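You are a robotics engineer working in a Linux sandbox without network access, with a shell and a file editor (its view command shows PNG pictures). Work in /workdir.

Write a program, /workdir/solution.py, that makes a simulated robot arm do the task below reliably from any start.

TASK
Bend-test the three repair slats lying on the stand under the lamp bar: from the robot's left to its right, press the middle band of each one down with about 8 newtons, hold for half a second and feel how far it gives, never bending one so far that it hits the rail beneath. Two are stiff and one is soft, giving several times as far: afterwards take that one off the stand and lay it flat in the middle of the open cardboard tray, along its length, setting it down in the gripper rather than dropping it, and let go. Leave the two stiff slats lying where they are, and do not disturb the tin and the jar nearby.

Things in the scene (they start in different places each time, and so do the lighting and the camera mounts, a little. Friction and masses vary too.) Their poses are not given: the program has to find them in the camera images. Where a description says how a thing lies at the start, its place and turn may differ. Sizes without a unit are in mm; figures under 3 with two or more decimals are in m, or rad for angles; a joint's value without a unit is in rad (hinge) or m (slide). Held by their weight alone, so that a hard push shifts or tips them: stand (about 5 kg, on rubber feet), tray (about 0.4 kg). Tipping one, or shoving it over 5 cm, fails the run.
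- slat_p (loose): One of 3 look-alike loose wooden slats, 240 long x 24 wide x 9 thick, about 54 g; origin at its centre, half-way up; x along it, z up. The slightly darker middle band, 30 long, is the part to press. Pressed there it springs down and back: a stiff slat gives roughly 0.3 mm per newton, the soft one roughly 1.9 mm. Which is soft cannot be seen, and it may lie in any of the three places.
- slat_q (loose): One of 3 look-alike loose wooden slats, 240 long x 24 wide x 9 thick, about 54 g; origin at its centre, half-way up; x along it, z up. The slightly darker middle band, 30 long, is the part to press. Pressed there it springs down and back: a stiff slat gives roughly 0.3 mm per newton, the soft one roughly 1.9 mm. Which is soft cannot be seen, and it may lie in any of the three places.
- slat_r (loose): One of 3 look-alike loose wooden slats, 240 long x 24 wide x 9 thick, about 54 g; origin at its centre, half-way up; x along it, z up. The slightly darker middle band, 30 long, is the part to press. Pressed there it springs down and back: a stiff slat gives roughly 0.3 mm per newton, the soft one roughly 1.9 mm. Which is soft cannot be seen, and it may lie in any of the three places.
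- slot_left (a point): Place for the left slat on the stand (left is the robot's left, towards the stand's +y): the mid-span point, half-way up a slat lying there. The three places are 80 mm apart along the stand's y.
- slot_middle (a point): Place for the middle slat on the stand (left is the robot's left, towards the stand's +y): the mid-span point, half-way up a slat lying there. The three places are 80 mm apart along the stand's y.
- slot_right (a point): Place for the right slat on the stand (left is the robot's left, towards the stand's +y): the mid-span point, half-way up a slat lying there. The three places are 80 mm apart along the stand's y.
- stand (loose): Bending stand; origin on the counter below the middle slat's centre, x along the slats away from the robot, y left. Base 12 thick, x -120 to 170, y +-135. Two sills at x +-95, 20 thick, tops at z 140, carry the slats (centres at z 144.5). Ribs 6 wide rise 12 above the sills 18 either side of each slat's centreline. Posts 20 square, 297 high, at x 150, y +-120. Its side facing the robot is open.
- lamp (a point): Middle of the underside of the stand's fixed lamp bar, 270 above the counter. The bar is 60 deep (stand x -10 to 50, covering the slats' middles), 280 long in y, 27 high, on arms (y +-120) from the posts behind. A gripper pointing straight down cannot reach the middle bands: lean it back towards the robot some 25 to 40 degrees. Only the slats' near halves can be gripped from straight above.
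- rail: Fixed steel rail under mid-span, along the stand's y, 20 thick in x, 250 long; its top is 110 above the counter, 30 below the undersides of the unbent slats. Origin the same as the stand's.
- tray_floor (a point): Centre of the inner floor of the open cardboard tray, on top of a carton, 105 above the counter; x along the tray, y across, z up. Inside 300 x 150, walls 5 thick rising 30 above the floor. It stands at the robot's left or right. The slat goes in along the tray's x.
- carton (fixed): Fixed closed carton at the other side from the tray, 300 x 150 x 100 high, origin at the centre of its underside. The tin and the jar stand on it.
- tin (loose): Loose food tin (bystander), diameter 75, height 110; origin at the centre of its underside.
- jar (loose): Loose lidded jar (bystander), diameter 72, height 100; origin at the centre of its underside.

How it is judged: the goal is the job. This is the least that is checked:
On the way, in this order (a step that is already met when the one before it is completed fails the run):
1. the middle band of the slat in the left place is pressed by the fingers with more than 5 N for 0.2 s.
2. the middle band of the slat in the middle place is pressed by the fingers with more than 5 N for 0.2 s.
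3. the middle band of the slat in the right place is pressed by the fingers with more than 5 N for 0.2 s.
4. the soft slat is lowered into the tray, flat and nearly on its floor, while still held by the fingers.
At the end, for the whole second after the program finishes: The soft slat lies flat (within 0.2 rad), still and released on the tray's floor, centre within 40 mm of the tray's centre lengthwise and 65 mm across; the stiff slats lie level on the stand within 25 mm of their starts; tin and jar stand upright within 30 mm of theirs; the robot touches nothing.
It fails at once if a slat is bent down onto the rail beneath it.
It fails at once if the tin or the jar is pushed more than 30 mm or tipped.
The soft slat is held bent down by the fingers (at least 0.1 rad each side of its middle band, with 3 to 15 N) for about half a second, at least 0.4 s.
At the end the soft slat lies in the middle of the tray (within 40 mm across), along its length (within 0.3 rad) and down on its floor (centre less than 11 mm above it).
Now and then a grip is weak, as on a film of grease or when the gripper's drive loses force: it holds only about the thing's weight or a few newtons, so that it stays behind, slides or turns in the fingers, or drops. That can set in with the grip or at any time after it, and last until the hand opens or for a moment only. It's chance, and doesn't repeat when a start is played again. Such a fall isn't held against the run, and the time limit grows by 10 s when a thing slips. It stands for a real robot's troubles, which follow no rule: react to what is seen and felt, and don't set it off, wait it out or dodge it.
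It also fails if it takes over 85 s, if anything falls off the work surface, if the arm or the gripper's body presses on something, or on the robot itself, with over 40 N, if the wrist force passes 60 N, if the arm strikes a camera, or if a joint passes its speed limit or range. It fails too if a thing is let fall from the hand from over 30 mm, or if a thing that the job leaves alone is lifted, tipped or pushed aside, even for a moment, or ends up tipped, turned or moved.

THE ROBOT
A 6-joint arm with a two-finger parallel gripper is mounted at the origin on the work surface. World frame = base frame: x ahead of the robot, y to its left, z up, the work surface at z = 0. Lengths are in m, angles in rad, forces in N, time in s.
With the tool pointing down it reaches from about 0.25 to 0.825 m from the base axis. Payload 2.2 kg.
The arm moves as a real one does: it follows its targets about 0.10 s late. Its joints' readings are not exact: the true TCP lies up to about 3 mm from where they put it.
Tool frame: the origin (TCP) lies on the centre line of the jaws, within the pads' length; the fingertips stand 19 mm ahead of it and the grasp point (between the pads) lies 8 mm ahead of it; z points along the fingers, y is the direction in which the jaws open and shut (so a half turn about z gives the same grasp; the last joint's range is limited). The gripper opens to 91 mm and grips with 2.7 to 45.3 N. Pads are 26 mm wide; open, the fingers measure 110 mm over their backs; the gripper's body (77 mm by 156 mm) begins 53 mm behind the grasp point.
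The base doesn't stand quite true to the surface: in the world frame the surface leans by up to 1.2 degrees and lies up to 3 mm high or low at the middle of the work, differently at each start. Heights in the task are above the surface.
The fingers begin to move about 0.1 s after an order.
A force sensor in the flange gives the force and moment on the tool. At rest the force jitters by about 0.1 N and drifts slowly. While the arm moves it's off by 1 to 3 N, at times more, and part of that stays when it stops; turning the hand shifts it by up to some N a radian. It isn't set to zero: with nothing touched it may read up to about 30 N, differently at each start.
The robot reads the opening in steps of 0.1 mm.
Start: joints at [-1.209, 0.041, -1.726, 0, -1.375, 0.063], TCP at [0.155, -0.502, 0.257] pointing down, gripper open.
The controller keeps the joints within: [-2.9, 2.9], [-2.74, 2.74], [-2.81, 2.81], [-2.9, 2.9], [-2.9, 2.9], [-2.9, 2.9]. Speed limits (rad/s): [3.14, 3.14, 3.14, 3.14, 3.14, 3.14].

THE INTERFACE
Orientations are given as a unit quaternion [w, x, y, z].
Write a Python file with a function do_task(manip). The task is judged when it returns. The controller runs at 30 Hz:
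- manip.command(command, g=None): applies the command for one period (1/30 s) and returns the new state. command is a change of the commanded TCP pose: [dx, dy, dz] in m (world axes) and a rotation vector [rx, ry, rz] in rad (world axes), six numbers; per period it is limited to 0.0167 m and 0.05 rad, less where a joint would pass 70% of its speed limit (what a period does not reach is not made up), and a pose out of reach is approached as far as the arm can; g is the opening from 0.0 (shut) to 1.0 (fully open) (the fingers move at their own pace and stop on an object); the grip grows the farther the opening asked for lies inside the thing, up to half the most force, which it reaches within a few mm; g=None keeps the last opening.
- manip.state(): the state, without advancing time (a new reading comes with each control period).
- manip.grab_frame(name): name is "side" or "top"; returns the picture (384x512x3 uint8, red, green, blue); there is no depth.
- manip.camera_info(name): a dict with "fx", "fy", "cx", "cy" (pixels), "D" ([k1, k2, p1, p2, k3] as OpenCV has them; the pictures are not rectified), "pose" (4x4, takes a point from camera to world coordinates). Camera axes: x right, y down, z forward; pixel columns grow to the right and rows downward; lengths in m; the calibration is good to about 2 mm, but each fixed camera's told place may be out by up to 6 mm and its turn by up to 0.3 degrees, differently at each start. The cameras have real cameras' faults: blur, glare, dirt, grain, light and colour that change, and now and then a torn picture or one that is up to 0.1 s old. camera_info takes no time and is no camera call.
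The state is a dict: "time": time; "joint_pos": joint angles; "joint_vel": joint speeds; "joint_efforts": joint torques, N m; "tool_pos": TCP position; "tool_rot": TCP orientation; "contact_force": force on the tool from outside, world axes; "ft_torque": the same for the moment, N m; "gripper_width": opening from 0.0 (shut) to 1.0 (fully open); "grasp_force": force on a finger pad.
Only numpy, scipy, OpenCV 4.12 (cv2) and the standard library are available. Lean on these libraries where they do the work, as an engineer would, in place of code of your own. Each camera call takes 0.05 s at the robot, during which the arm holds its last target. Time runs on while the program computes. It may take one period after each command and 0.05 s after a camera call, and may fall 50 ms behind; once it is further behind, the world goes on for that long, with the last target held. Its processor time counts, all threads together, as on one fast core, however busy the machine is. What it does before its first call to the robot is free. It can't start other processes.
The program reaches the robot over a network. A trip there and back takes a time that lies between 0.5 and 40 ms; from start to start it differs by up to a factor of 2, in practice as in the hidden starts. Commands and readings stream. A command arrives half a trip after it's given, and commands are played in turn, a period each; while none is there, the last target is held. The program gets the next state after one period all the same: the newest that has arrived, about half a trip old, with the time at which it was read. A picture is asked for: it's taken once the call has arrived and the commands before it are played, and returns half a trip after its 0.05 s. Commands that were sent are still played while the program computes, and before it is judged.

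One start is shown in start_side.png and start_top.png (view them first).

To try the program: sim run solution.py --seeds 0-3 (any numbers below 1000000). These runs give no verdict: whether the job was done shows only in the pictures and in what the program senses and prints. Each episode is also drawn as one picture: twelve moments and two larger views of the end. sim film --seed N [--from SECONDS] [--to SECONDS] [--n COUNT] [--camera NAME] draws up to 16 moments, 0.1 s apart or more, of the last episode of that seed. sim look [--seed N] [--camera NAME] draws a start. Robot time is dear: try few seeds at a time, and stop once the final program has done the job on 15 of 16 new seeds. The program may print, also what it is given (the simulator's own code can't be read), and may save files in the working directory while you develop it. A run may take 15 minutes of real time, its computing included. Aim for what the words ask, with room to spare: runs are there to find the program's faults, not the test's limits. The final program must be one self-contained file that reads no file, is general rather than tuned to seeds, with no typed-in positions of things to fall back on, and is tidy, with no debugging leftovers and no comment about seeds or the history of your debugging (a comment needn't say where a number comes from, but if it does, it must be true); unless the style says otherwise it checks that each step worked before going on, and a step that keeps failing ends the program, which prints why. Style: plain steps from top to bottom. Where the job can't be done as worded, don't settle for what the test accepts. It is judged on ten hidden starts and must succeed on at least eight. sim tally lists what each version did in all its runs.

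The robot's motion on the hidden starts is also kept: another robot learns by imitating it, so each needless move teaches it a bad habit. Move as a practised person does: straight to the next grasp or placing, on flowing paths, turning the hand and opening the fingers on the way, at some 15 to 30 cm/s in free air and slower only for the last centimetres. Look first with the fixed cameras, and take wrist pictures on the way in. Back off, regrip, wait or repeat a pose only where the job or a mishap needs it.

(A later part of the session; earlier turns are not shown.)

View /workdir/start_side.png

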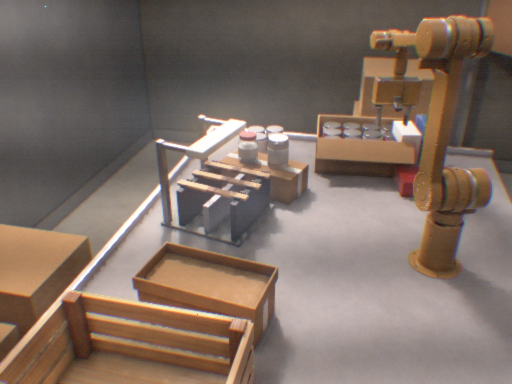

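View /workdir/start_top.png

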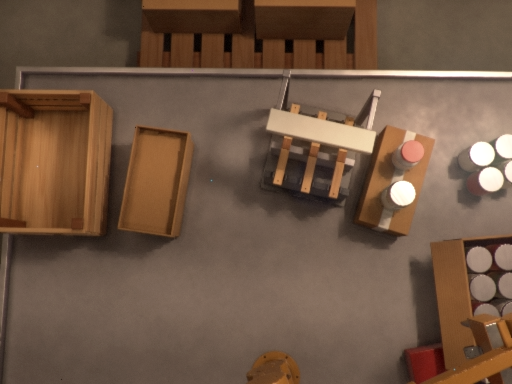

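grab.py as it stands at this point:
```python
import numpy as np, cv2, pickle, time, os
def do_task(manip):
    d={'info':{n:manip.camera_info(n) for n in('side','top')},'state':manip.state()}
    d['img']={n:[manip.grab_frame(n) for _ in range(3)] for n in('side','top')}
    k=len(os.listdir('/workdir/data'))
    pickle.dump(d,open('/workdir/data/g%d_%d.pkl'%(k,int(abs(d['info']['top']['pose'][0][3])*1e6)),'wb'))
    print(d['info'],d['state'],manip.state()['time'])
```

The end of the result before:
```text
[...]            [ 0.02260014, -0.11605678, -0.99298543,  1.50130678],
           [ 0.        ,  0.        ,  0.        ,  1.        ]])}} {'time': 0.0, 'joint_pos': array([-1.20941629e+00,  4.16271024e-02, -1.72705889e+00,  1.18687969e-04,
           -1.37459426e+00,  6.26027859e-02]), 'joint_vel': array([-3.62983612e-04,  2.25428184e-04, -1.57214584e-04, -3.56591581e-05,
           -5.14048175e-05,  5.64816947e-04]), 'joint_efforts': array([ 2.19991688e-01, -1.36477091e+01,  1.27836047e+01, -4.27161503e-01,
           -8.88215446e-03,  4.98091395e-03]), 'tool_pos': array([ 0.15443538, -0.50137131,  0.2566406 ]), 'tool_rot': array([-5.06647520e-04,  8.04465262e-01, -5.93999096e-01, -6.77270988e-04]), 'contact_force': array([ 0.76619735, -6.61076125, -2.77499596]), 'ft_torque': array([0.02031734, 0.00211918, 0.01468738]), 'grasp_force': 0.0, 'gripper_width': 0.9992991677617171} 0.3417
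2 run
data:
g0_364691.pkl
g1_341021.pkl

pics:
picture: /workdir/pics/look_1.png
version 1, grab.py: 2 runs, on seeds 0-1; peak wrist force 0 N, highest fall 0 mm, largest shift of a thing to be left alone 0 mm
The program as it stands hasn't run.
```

```bash
cd /workdir; rm data/*; sed -i 's/    print.*//; s/g%d_%d.pkl.%(k,/g%d_%d.pkl'"'"'%(0,/' grab.py; cat > grab.py <<'E'
import numpy as np, cv2, pickle
def do_task(manip):
    d={'info':{n:manip.camera_info(n) for n in('side','top')},'state':manip.state()}
    d['img']={n:[manip.grab_frame(n) for _ in range(3)] for n in('side','top')}
    k=int(abs(d['info']['top']['pose'][0][3])*1e6)
    pickle.dump(d,open('/workdir/data/g%d.pkl'%k,'wb'))
    print(k)
E
sim run grab.py --seeds 0-15 > log0.txt; python3 - <<'E'
import re,os,pickle,cv2,numpy as np
t=open('log0.txt').read()
for s,k in re.findall(r'seed (\d+):.*?printed:\s+(\d+)',t,re.S): os.rename(f'data/g{k}.pkl',f'data/s{s}.pkl')
for n in('top','side'):
  for h in range(2):
    ims=[pickle.load(open(f'data/s{s}.pkl','rb'))['img'][n][0][:,:,::-1] for s in range(8*h,8*h+8)]+[np.zeros((384,512,3),np.uint8)]
    cv2.imwrite(f'm_{n}{h}.png',np.vstack([np.hstack(ims[i:i+3]) for i in(0,3,6)]))
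E
```

View /workdir/m_top0.png

View /workdir/m_side0.png

View /workdir/m_top1.png

View /workdir/m_side1.png

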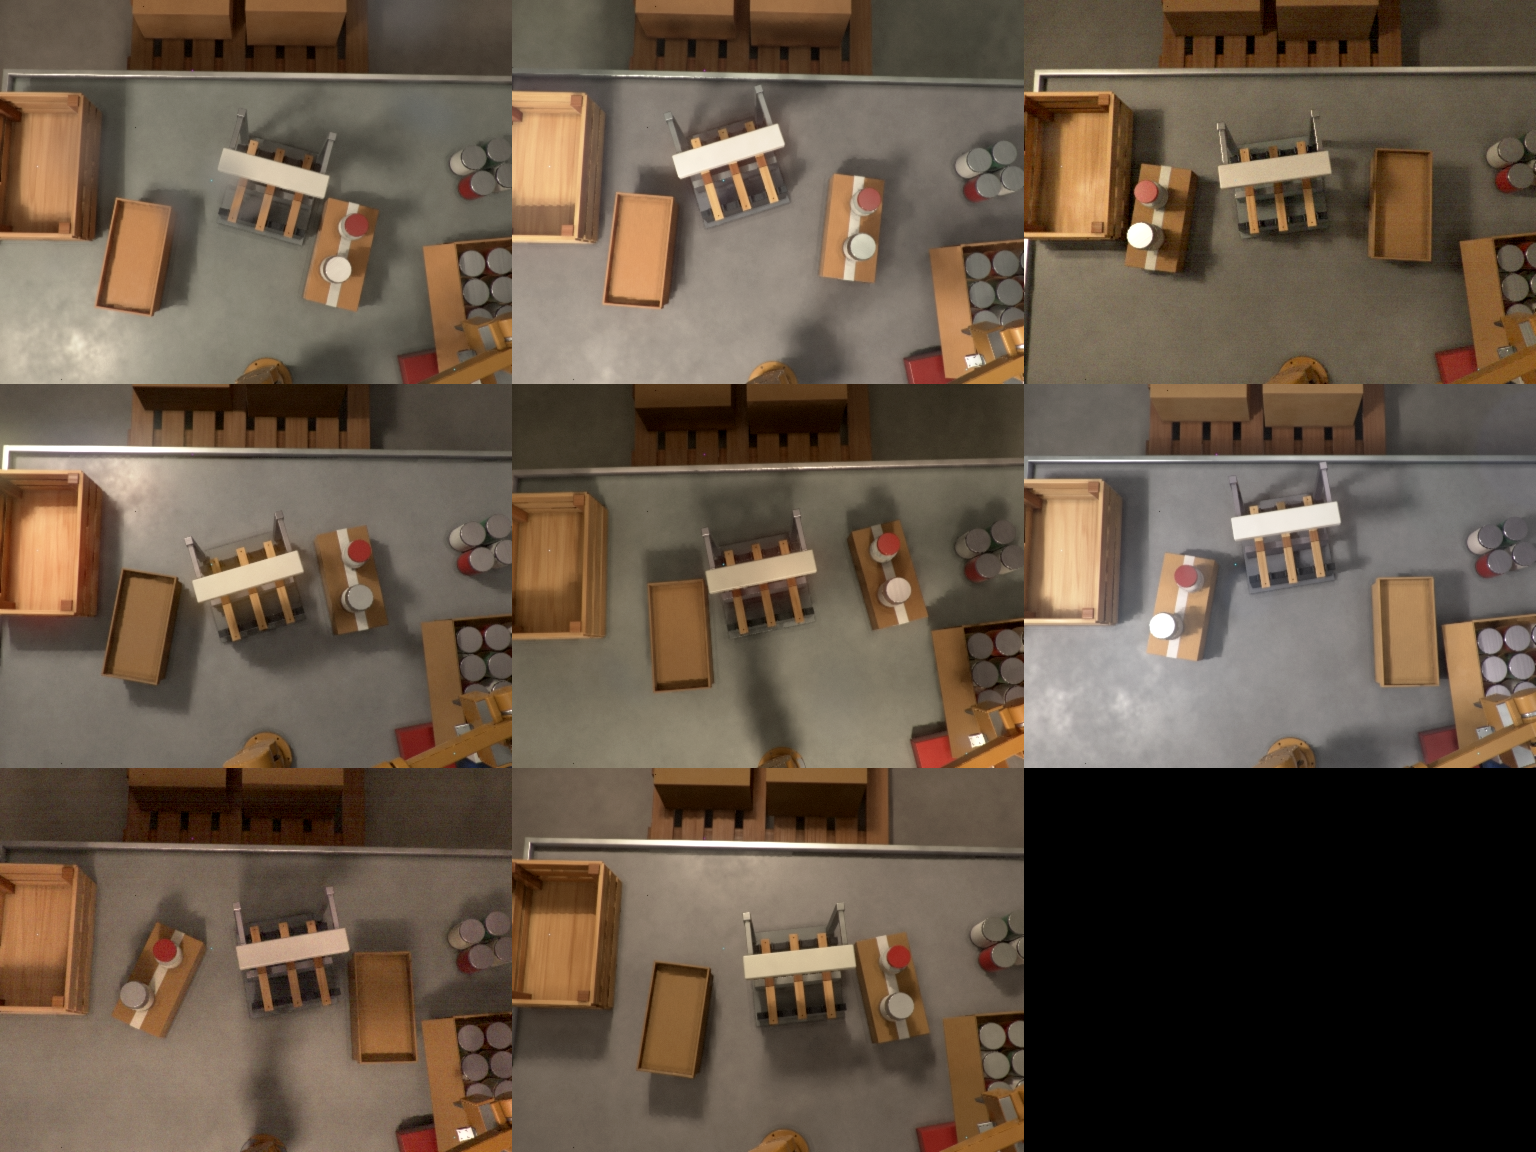

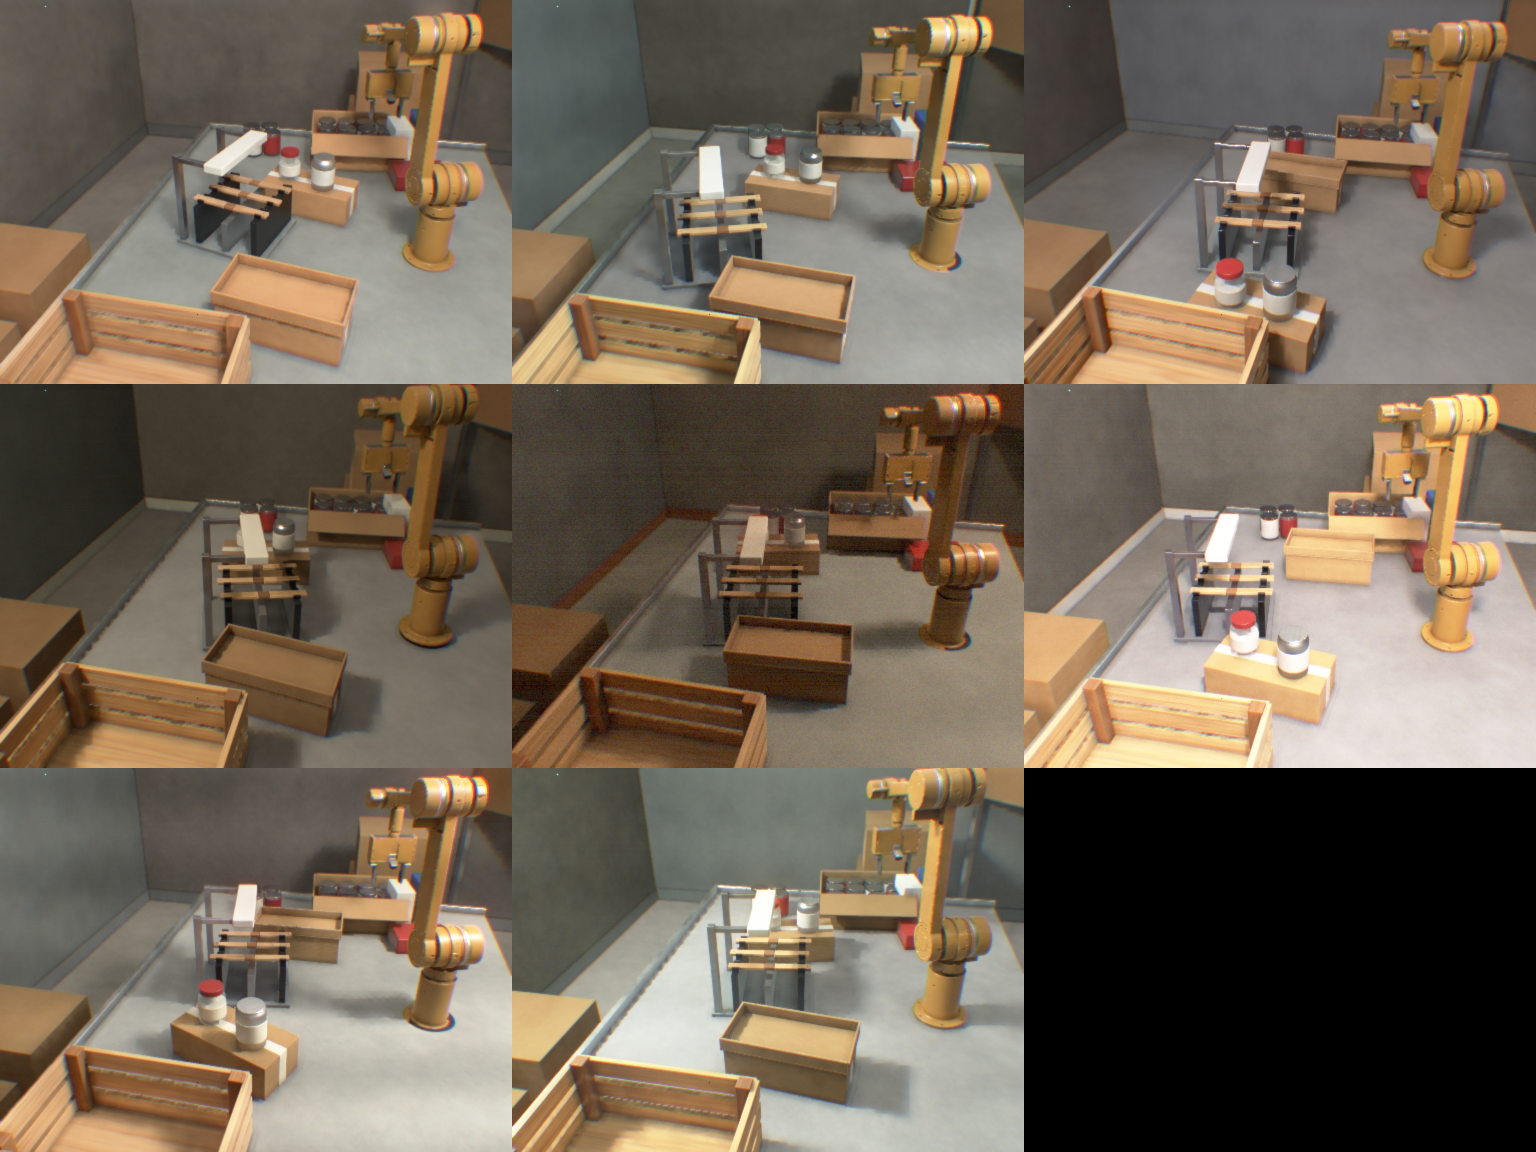

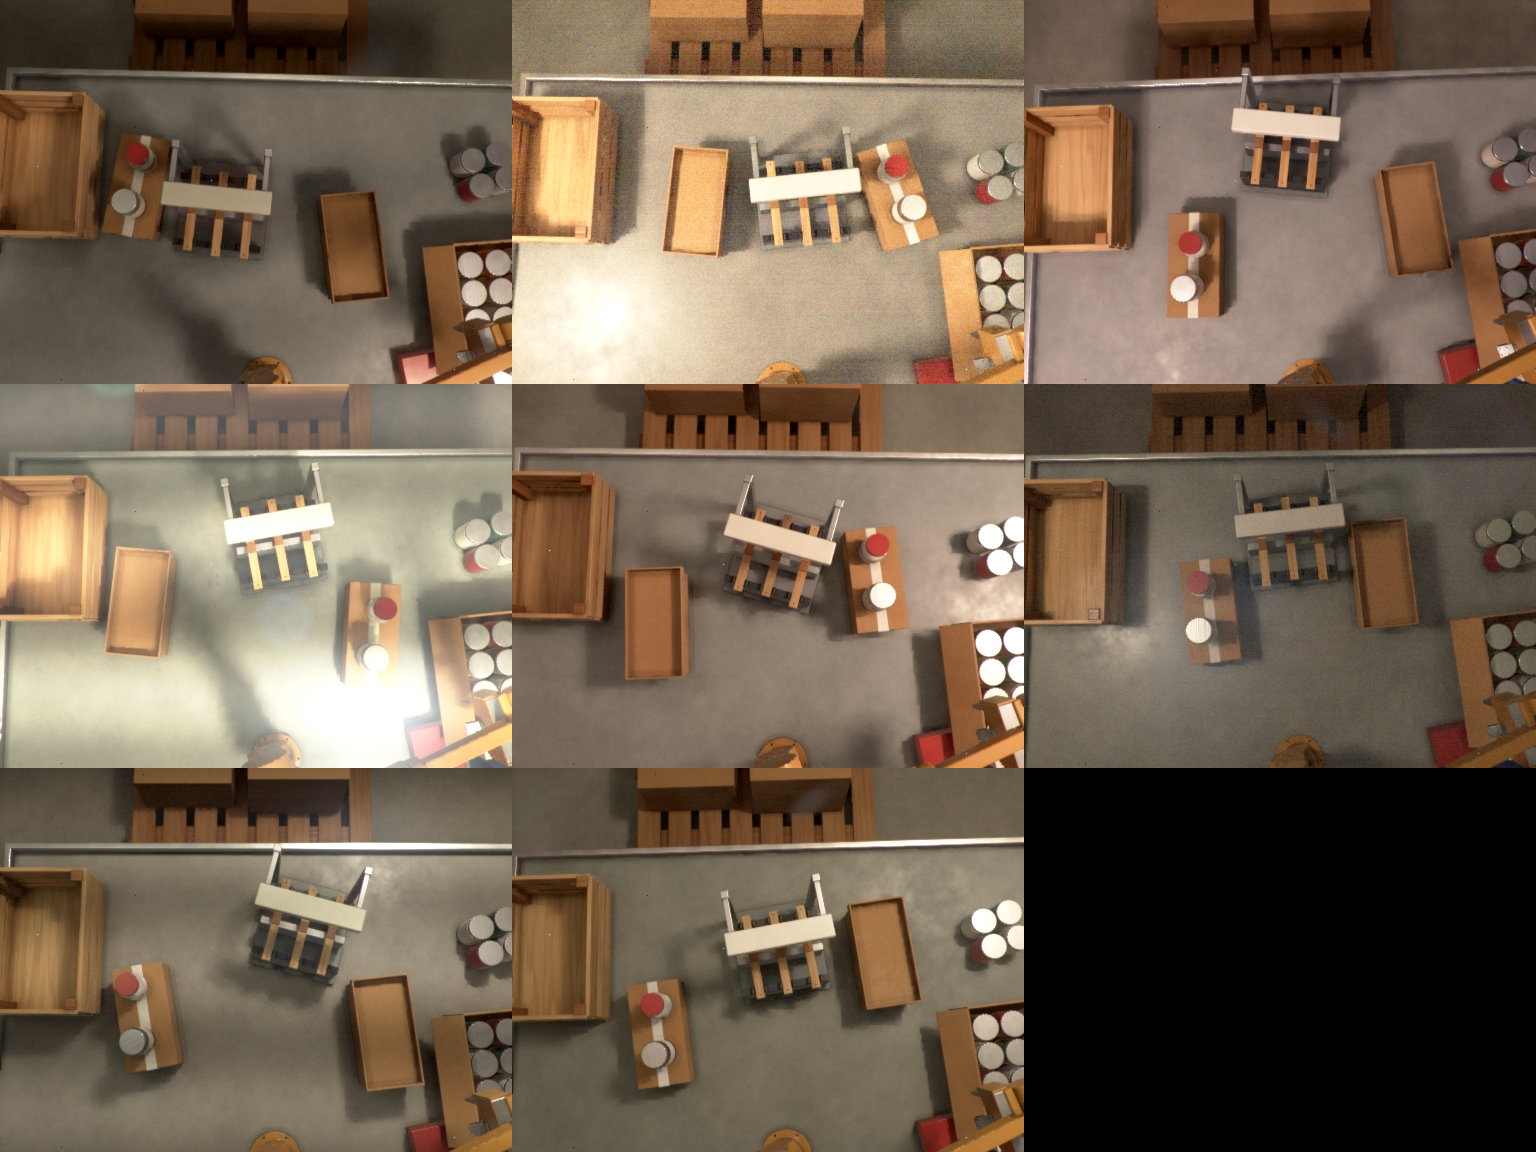

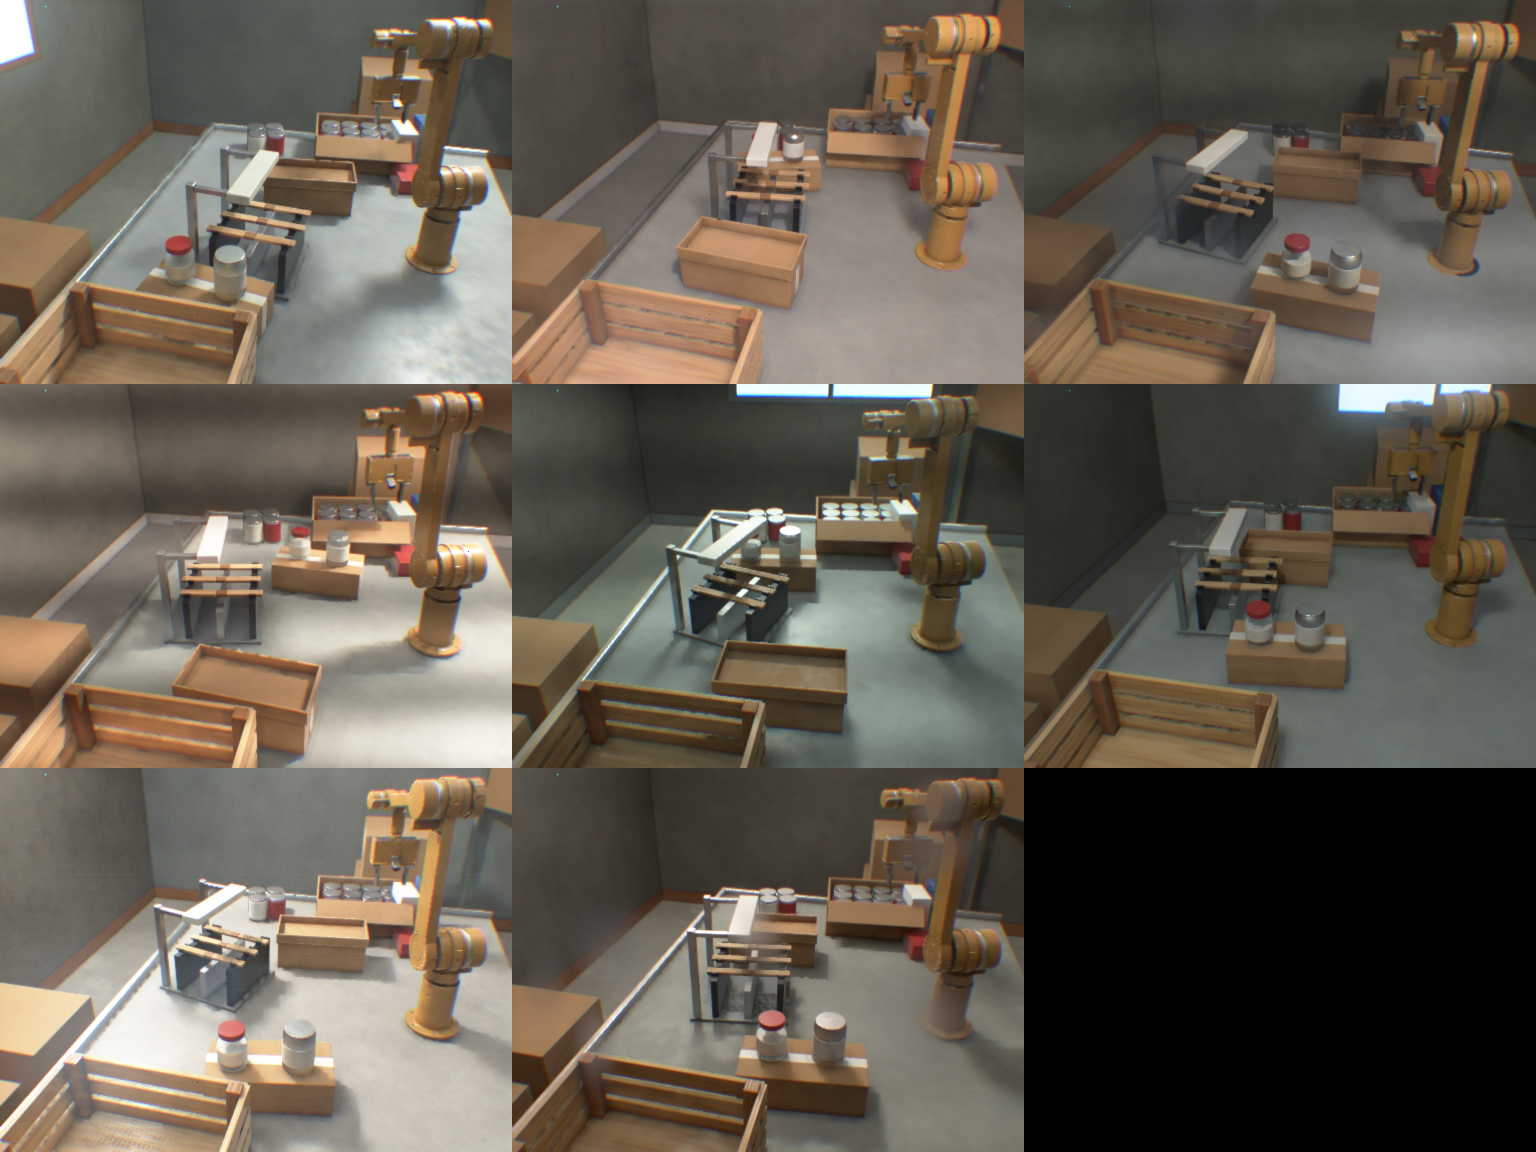

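```bash
cd /workdir; python3 - <<'E'
import pickle,cv2,numpy as np
def L(s,n): return np.mean(pickle.load(open(f'data/s{s}.pkl','rb'))['img'][n],0).astype(np.uint8)[:,:,::-1]
z=lambda im,x,y,w=150,k=5:cv2.resize(im[y:y+w,x:x+w],None,fx=k,fy=k,interpolation=cv2.INTER_CUBIC)
cv2.imwrite('z.png',np.vstack([np.hstack([z(L(1,'top'),145,80),z(L(1,'side'),130,140)]),np.hstack([z(L(7,'top'),215,120),z(L(0,'side'),160,120)])]))
cv2.imwrite('z2.png',z(L(5,'side'),320,0,180,5))
E
```

View /workdir/z.png

View /workdir/z2.png

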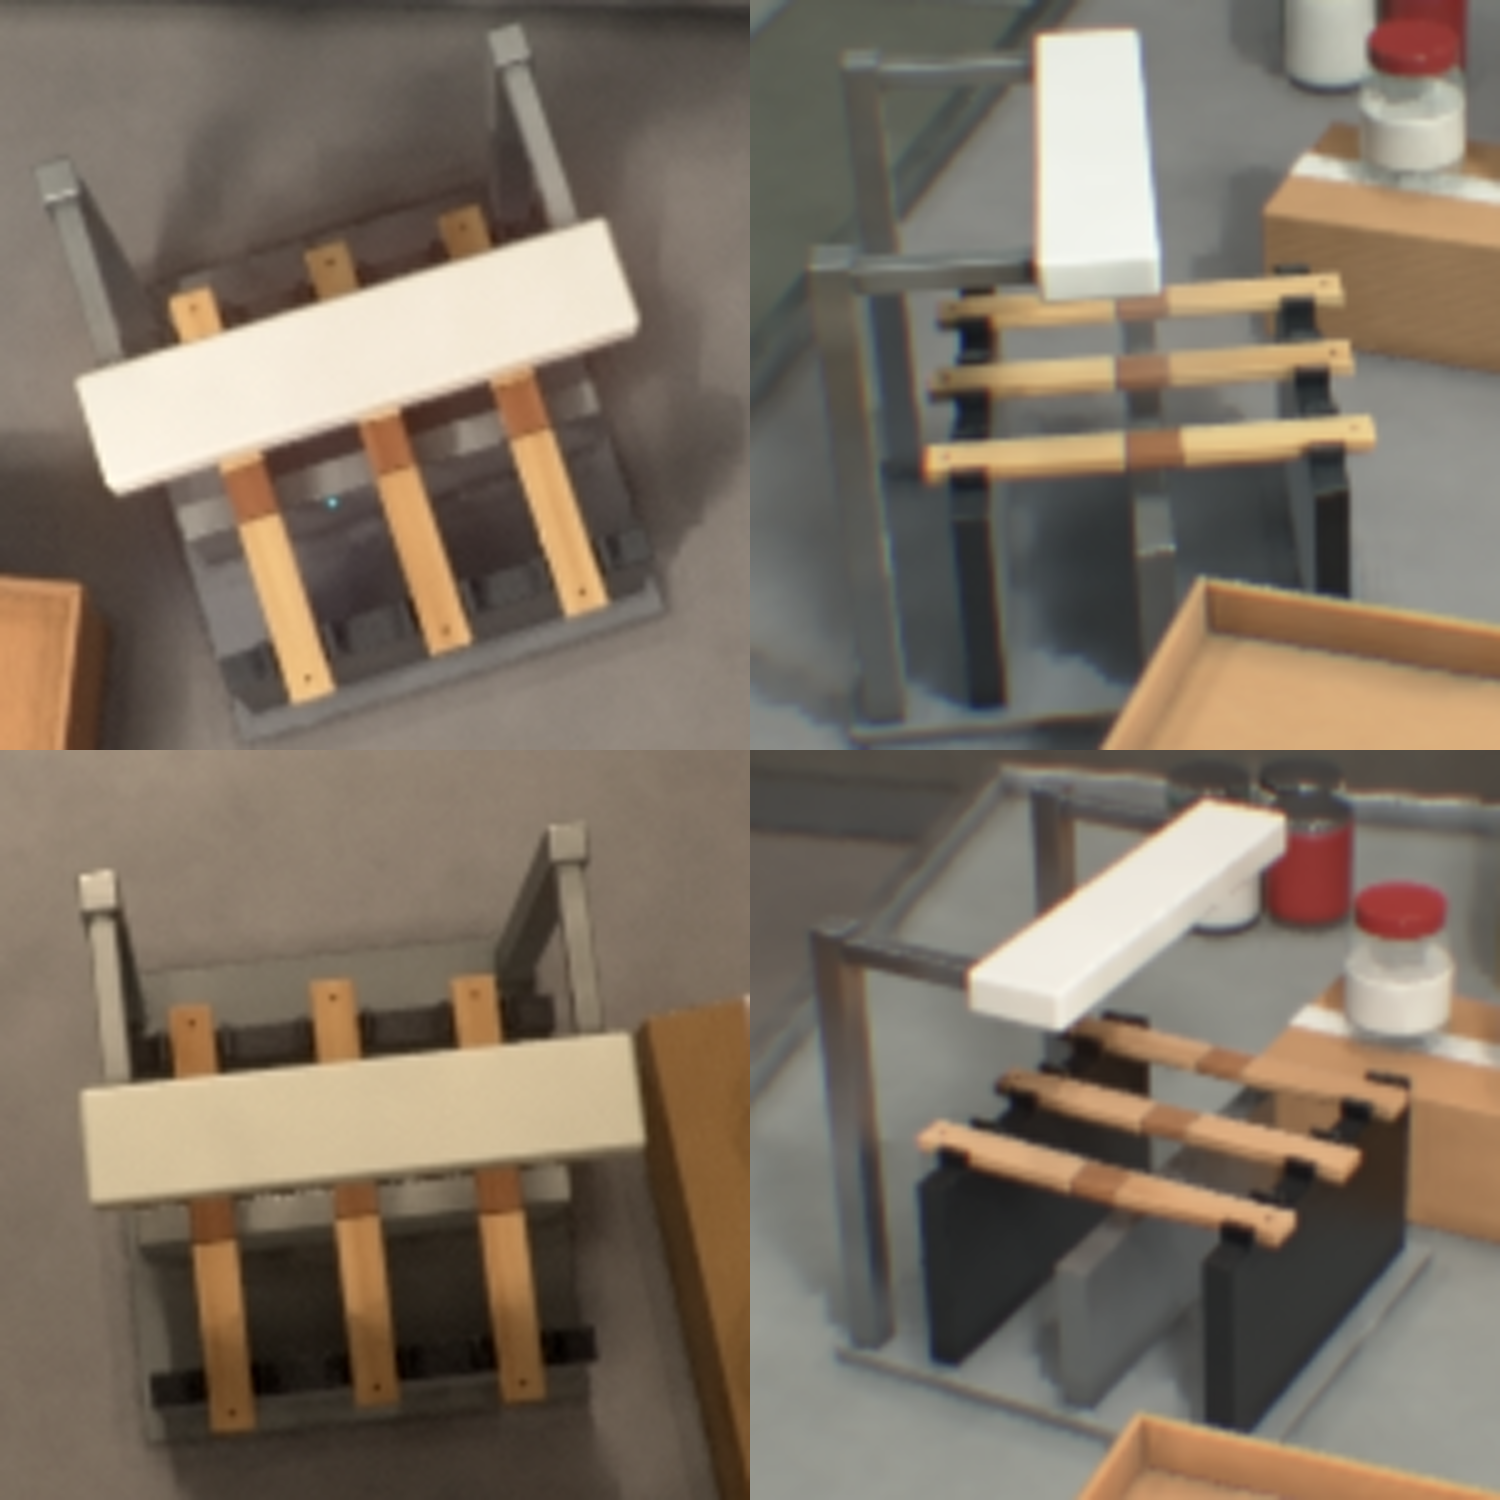

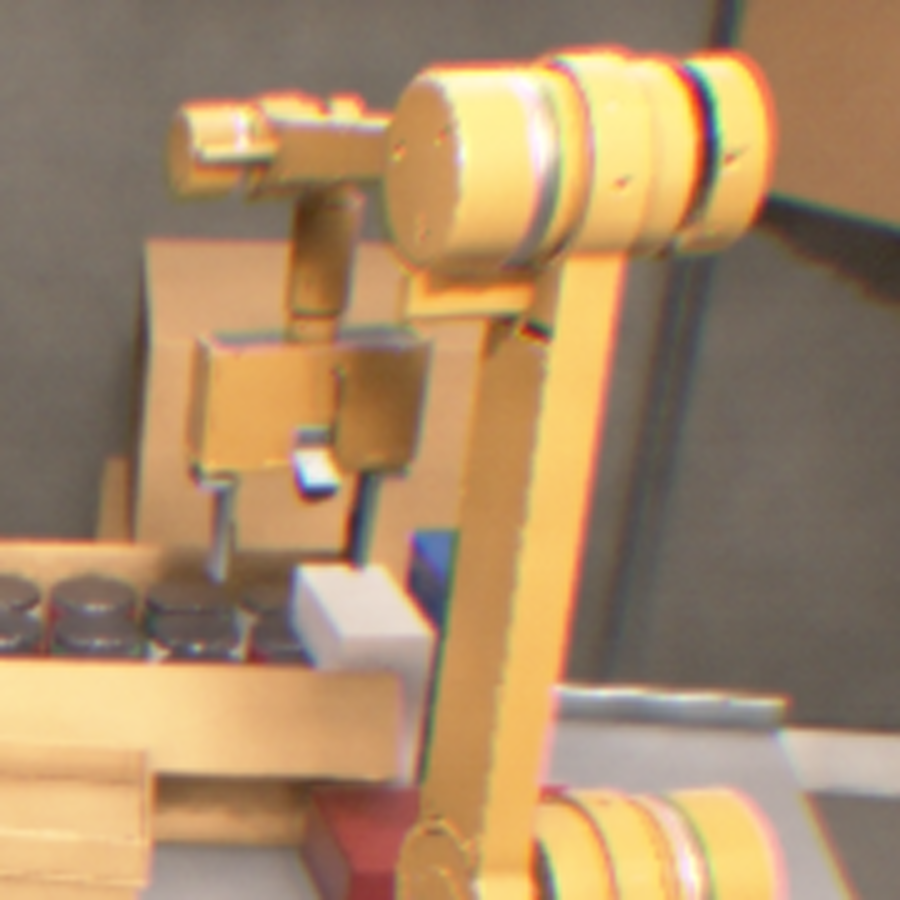

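```bash
cd /workdir; cat > probe.py <<'E'
import numpy as np, cv2, pickle
from scipy.spatial.transform import Rotation as R
def do_task(manip):
    log=[];shots=[]
    s=manip.state(); cur=[np.array(s['tool_pos']),R.from_quat(np.roll(s['tool_rot'],-1))]
    def ori(yaw,lean): return R.from_euler('z',yaw)*R.from_euler('y',-lean)*R.from_euler('x',np.pi)
    def go(p,r,T,g=None):
        p0,r0=cur; n=int(T*30); rv=(r*r0.inv()).as_rotvec(); p=np.array(p); u0=0
        for i in range(1,n+1):
            t=i/n;u=t*t*(3-2*t)
            log.append(manip.command(np.r_[(p-p0)*(u-u0),rv*(u-u0)],g));u0=u
        cur[:]=p,r
        for i in range(15): log.append(manip.command(np.zeros(6),g))
        print(np.round(log[-1]['tool_pos']-p,4),np.round(log[-1]['joint_pos'],2),np.round(log[-1]['contact_force'],2))
    def shot(): shots.append((manip.state(),{n:[manip.grab_frame(n) for _ in range(3)] for n in('side','top')}))
    go([.4,-.2,.42],ori(-.4,0),2)
    go([.4,.3,.45],ori(.3,0),2.5)
    go([.33,.65,.47],ori(0.13,0),2,0.0);shot()
    go([.33,.65,.50],ori(0.13+np.pi/2,0),2,0.5);shot()
    go([.33,.65,.50],ori(0.13+np.pi/2,0.5),2,0.0);shot()
    go([.55,.2,.42],ori(0.0,0.6),3,0.0);shot()
    pickle.dump((log,shots,{n:manip.camera_info(n) for n in('side','top')}),open('/workdir/probe.pkl','wb'))
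E
sim run probe.py --seeds 5; python3 - <<'E'
import pickle,cv2,numpy as np
log,shots,info=pickle.load(open('probe.pkl','rb'))
out=[]
for s,im in shots:
    c=info['side'];P=np.linalg.inv(c['pose'])@np.r_[s['tool_pos'],1];u,v=int(P[0]/P[2]*c['fx']+c['cx']),int(P[1]/P[2]*c['fy']+c['cy'])
    a=np.pad(np.mean(im['side'],0).astype(np.uint8)[:,:,::-1],((200,200),(200,200),(0,0)))
    out.append(cv2.resize(a[v+60:v+220,u+120:u+280],None,fx=5,fy=5,interpolation=cv2.INTER_CUBIC))
cv2.imwrite('z.png',np.vstack([np.hstack(out[:2]),np.hstack(out[2:])]))
E
```

View /workdir/z.png

```text
seed 5: ran (19.26 s)
  peaks (forces smoothed over 0.04 s; joint_speed as a share of its limit): {'wrist_N': 0.65, 'joint_speed': 0.37}
  printed:
    [ 0.0001 -0.0001  0.0007] [-0.39 -0.17 -1.61  0.   -1.7   0.01] [ 0.1  -8.67 -1.38]
    [-0.0002 -0.0007  0.0008] [ 0.71 -0.03 -1.42 -0.   -1.75  0.41] [  1.09 -10.68  -1.71]
    [-0.0005  0.0006 -0.0003] [ 1.15  0.7  -0.47 -0.   -1.97  1.02] [ 0.16 -9.93 -2.03]
    [ 0.0002 -0.0005  0.0009] [ 1.15  0.79 -0.25  0.   -2.09 -0.55] [  2.52 -11.23  -0.92]
    [ 0.0001 -0.0003  0.0008] [ 1.03  0.31 -0.99  0.31 -1.44 -0.65] [  2.82 -13.44  -3.5 ]
    [ 0.     -0.0004  0.0006] [ 0.54 -0.21 -1.76 -0.34 -1.08  0.63] [-1.58 -8.95 -3.68]
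seed 5 drawn, picture: /workdir/pics/film_19_5.png
1 run
```

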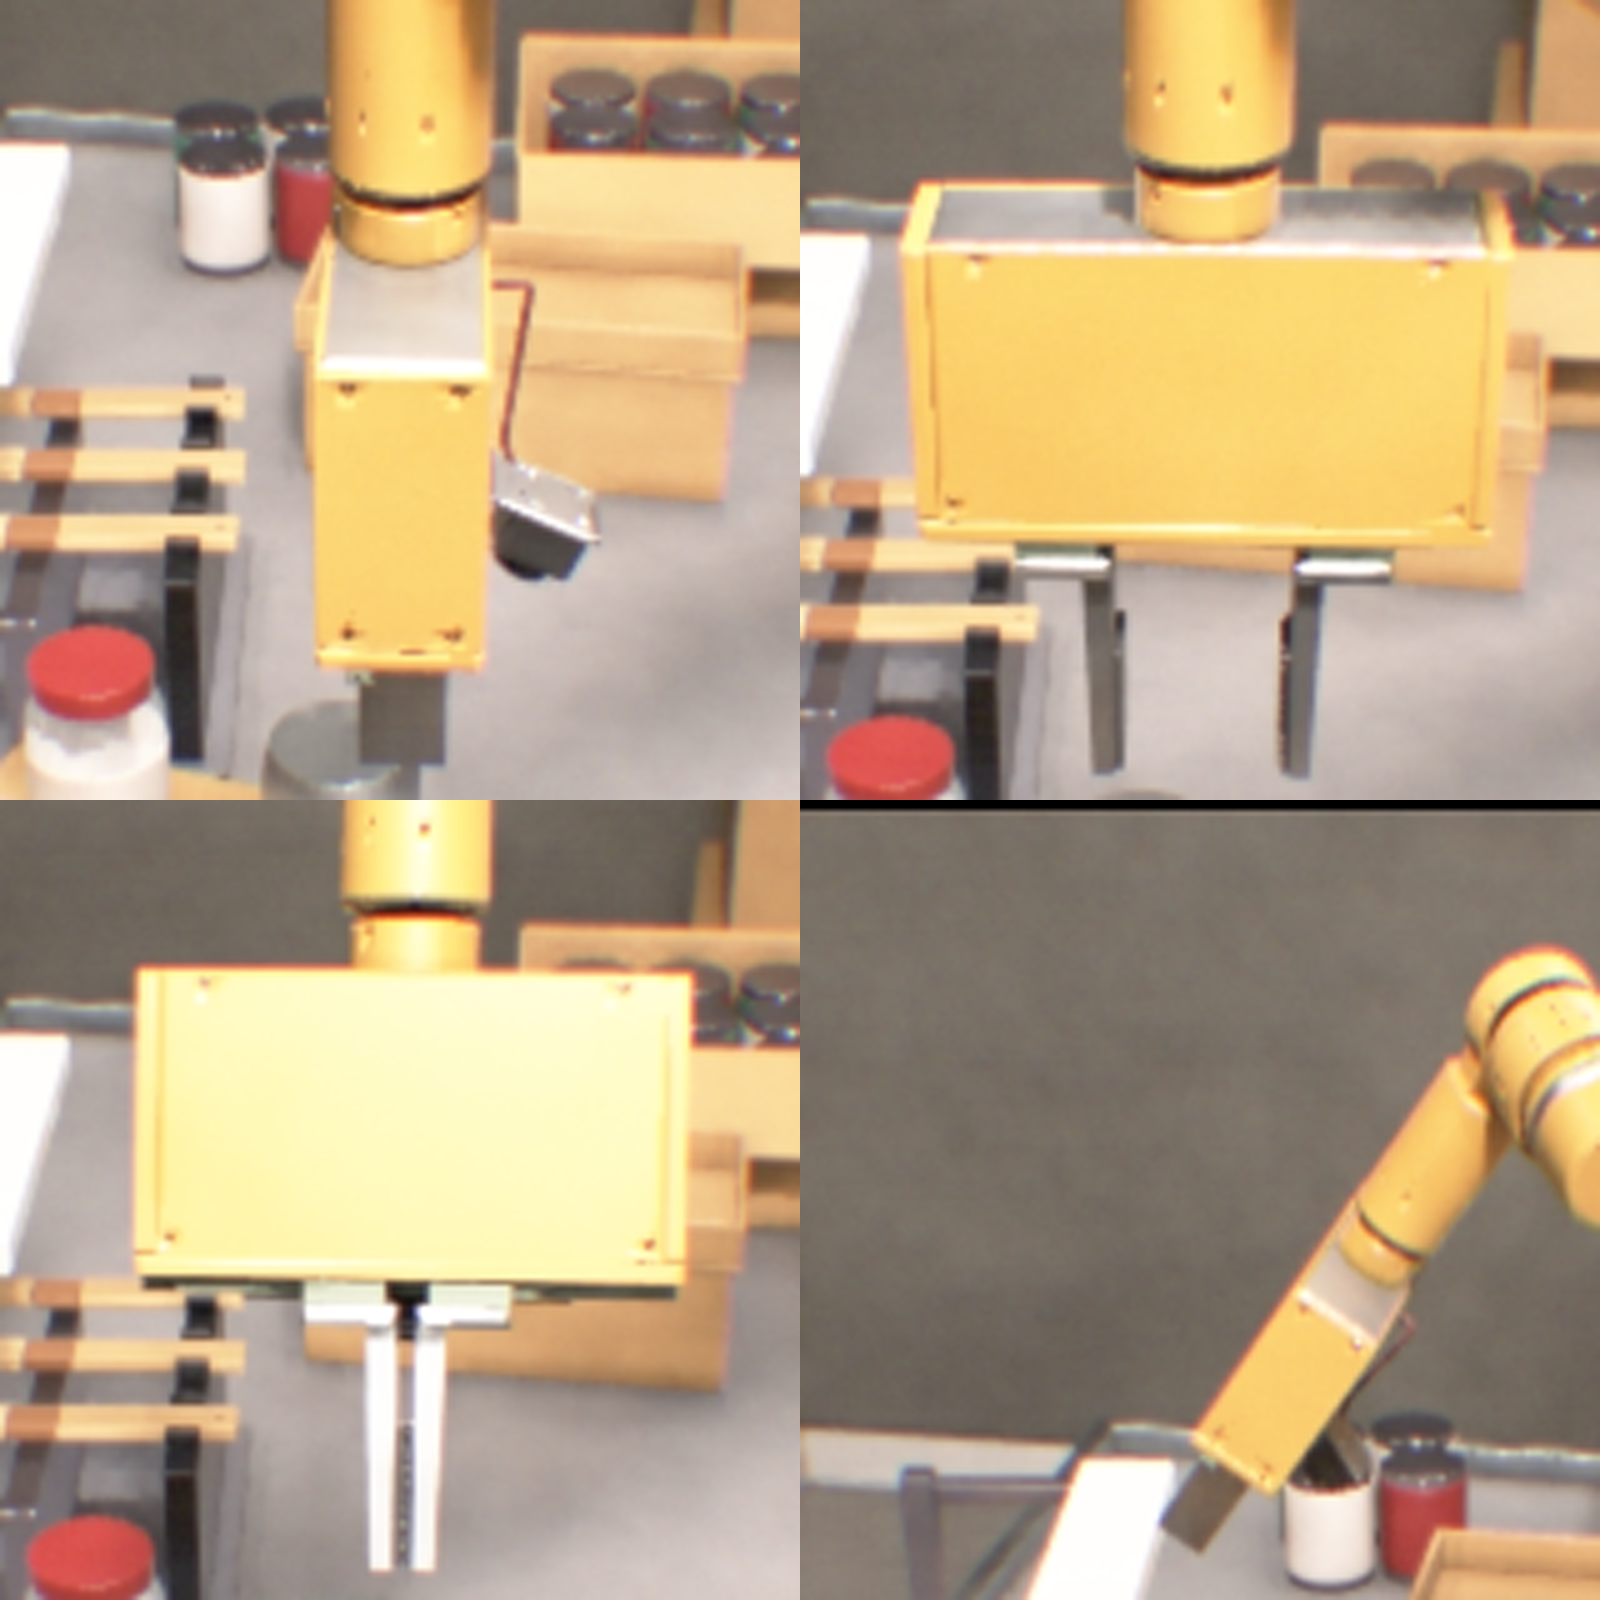

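```bash
cd /workdir; cat > kin.py <<'E'
import pickle,cv2,numpy as np
from scipy.spatial.transform import Rotation as R
from scipy.optimize import least_squares
log,shots,info=pickle.load(open('probe.pkl','rb'))
Q=np.array([s['joint_pos'] for s in log])[::5];P=np.array([s['tool_pos'] for s in log])[::5];RR=R.from_quat(np.roll([s['tool_rot'] for s in log],-1,1)[::5])
import itertools
ax=np.eye(3)
def rots(q,sg):
    out=[];r=R.identity(len(q))
    for i,a in enumerate([2,1,1,2,1,2]):
        r=r*R.from_rotvec(np.outer(q[:,i]*sg[i],ax[a]));out.append(r)
    return out
best=[]
for sg in itertools.product([1,-1],repeat=6):
    r=rots(Q,sg);d=r[-1].inv()*RR;best.append(((d*d[0].inv()).magnitude().max(),sg,d[0].as_rotvec()))
best.sort(key=lambda t:t[0]);print(best[:2]);sg=best[0][1]
r=rots(Q,sg)
A=np.concatenate([x.as_matrix() for x in r],2).reshape(-1,18)
cols=[0,1,2,3,5,6,8,17]
x=np.linalg.lstsq(A[:,cols],P.ravel(),rcond=None)[0];print(np.round(x,4),np.abs(A[:,cols]@x-P.ravel()).max())
def box(x0,x1,y0,y1,z0,z1):
    c=np.array(list(itertools.product((x0,x1),(y0,y1),(z0,z1))))/1000
    return [(c[i],c[j]) for i in range(8) for j in range(i) if bin(i^j).count('1')==1]
out=[]
for s,im in shots:
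    c=info['side'];Rm=R.from_quat(np.roll(s['tool_rot'],-1))
    def pr(p):
        P=np.linalg.inv(c['pose'])@np.r_[s['tool_pos']+Rm.apply(p),1];return np.array([P[0]/P[2]*c['fx']+c['cx'],P[1]/P[2]*c['fy']+c['cy']])
    u,v=pr([0,0,0]).astype(int)
    a=np.pad(np.mean(im['side'],0).astype(np.uint8)[:,:,::-1],((200,200),(200,200),(0,0)))
    a=cv2.resize(a[v+80:v+240,u+120:u+280],None,fx=5,fy=5,interpolation=cv2.INTER_CUBIC)
    w=s['gripper_width']*45.5
    for e in box(-22,22,-78,78,-130,-45)+box(-13,13,w,w+9.5,-40,19)+box(-13,13,-w-9.5,-w,-40,19)+box(-55,-25,-15,15,-78,-48):
        p=[tuple(((pr(k)-[u-80,v-120]+.5)*5).astype(int)) for k in e];cv2.line(a,*p,(255,0,0),1)
    out.append(a)
cv2.imwrite('z.png',np.vstack([np.hstack(out[:2]),np.hstack(out[2:])]))
E
python3 kin.py
```

View /workdir/z.png

```text
[(np.float64(8.592419840618222e-16), (1, 1, -1, 1, -1, 1), array([-6.07992702e-17,  1.75755874e-16, -3.14159265e+00])), (np.float64(0.6757124492066978), (1, 1, -1, -1, -1, 1), array([-2.48416470e-05, -3.96313591e-04, -3.14154239e+00]))]
[-3.000e-04 -3.250e-02  2.679e-01  5.200e-03  3.869e-01  1.220e-02
  5.116e-01  2.833e-01] 0.01257827657380467
```

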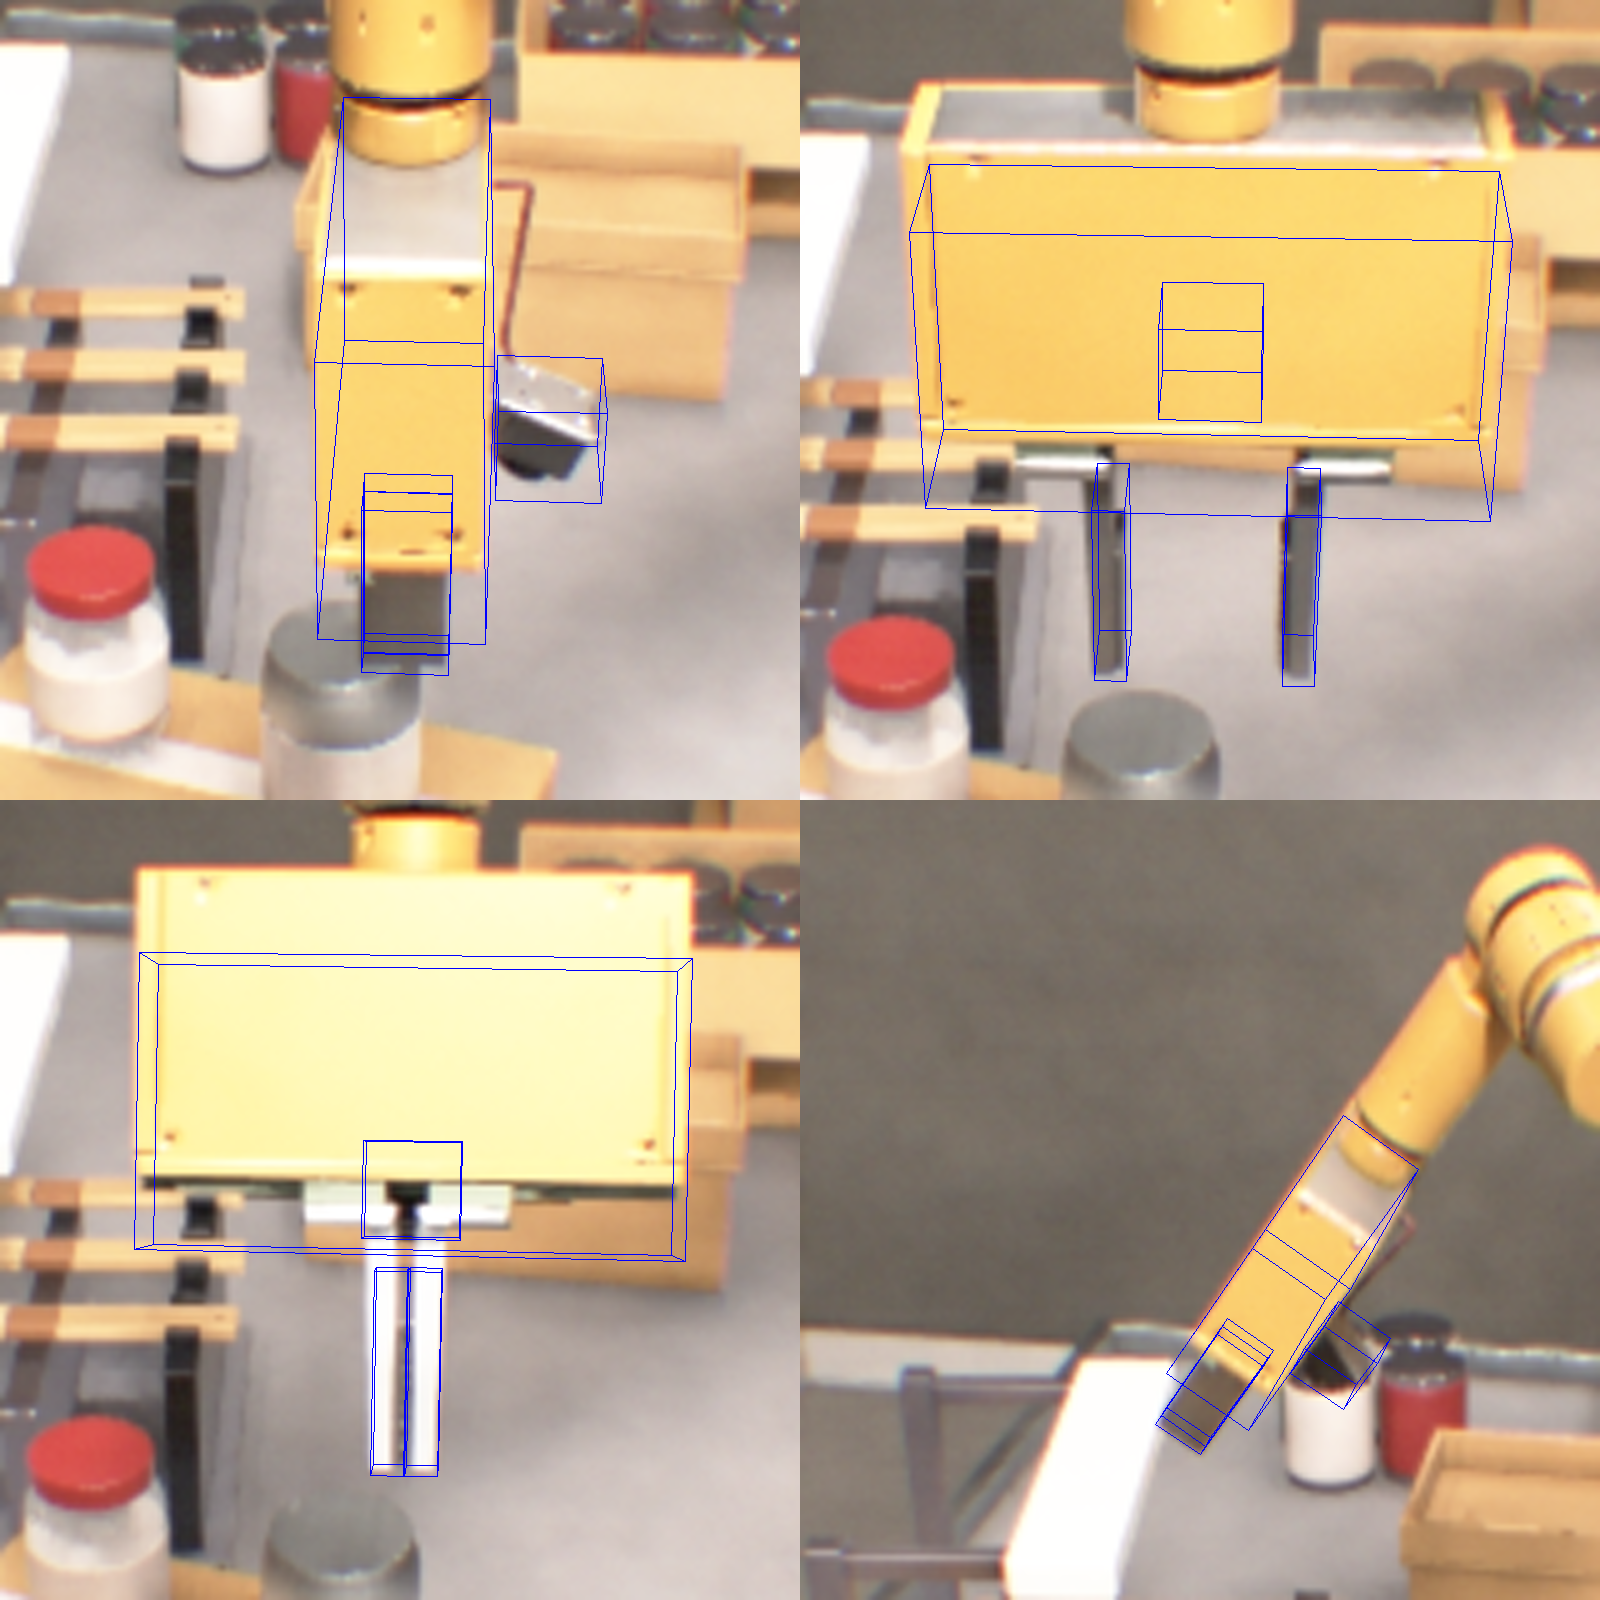

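```bash
cd /workdir; cat > kin2.py <<'E'
exec(open('kin.py').read().split('def box')[0])
for cols in ([1,2,5,8,10,14,17],[0,1,2,3,5,6,8,9,10,12,14,15,16]):
  x=np.linalg.lstsq(A[:,cols],P.ravel(),rcond=None)[0];print(cols,np.round(x,4),np.abs(A[:,cols]@x-P.ravel()).max())
E
python3 kin2.py
```

```text
[(np.float64(8.592419840618222e-16), (1, 1, -1, 1, -1, 1), array([-6.07992702e-17,  1.75755874e-16, -3.14159265e+00])), (np.float64(0.6757124492066978), (1, 1, -1, -1, -1, 1), array([-2.48416470e-05, -3.96313591e-04, -3.14154239e+00]))]
[-3.000e-04 -3.250e-02  2.679e-01  5.200e-03  3.869e-01  1.220e-02
  5.116e-01  2.833e-01] 0.01257827657380467
[1, 2, 5, 8, 10, 14, 17] [ 0.0109  0.2488  0.3915  0.5179 -0.0437  0.1408  0.1408] 3.969047313034935e-15
[0, 1, 2, 3, 5, 6, 8, 9, 10, 12, 14, 15, 16] [ 0.      0.0109  0.2488 -0.      0.3915 -0.      0.5179  0.     -0.0437
  0.      0.2816 -0.      0.    ] 1.0547118733938987e-15
```

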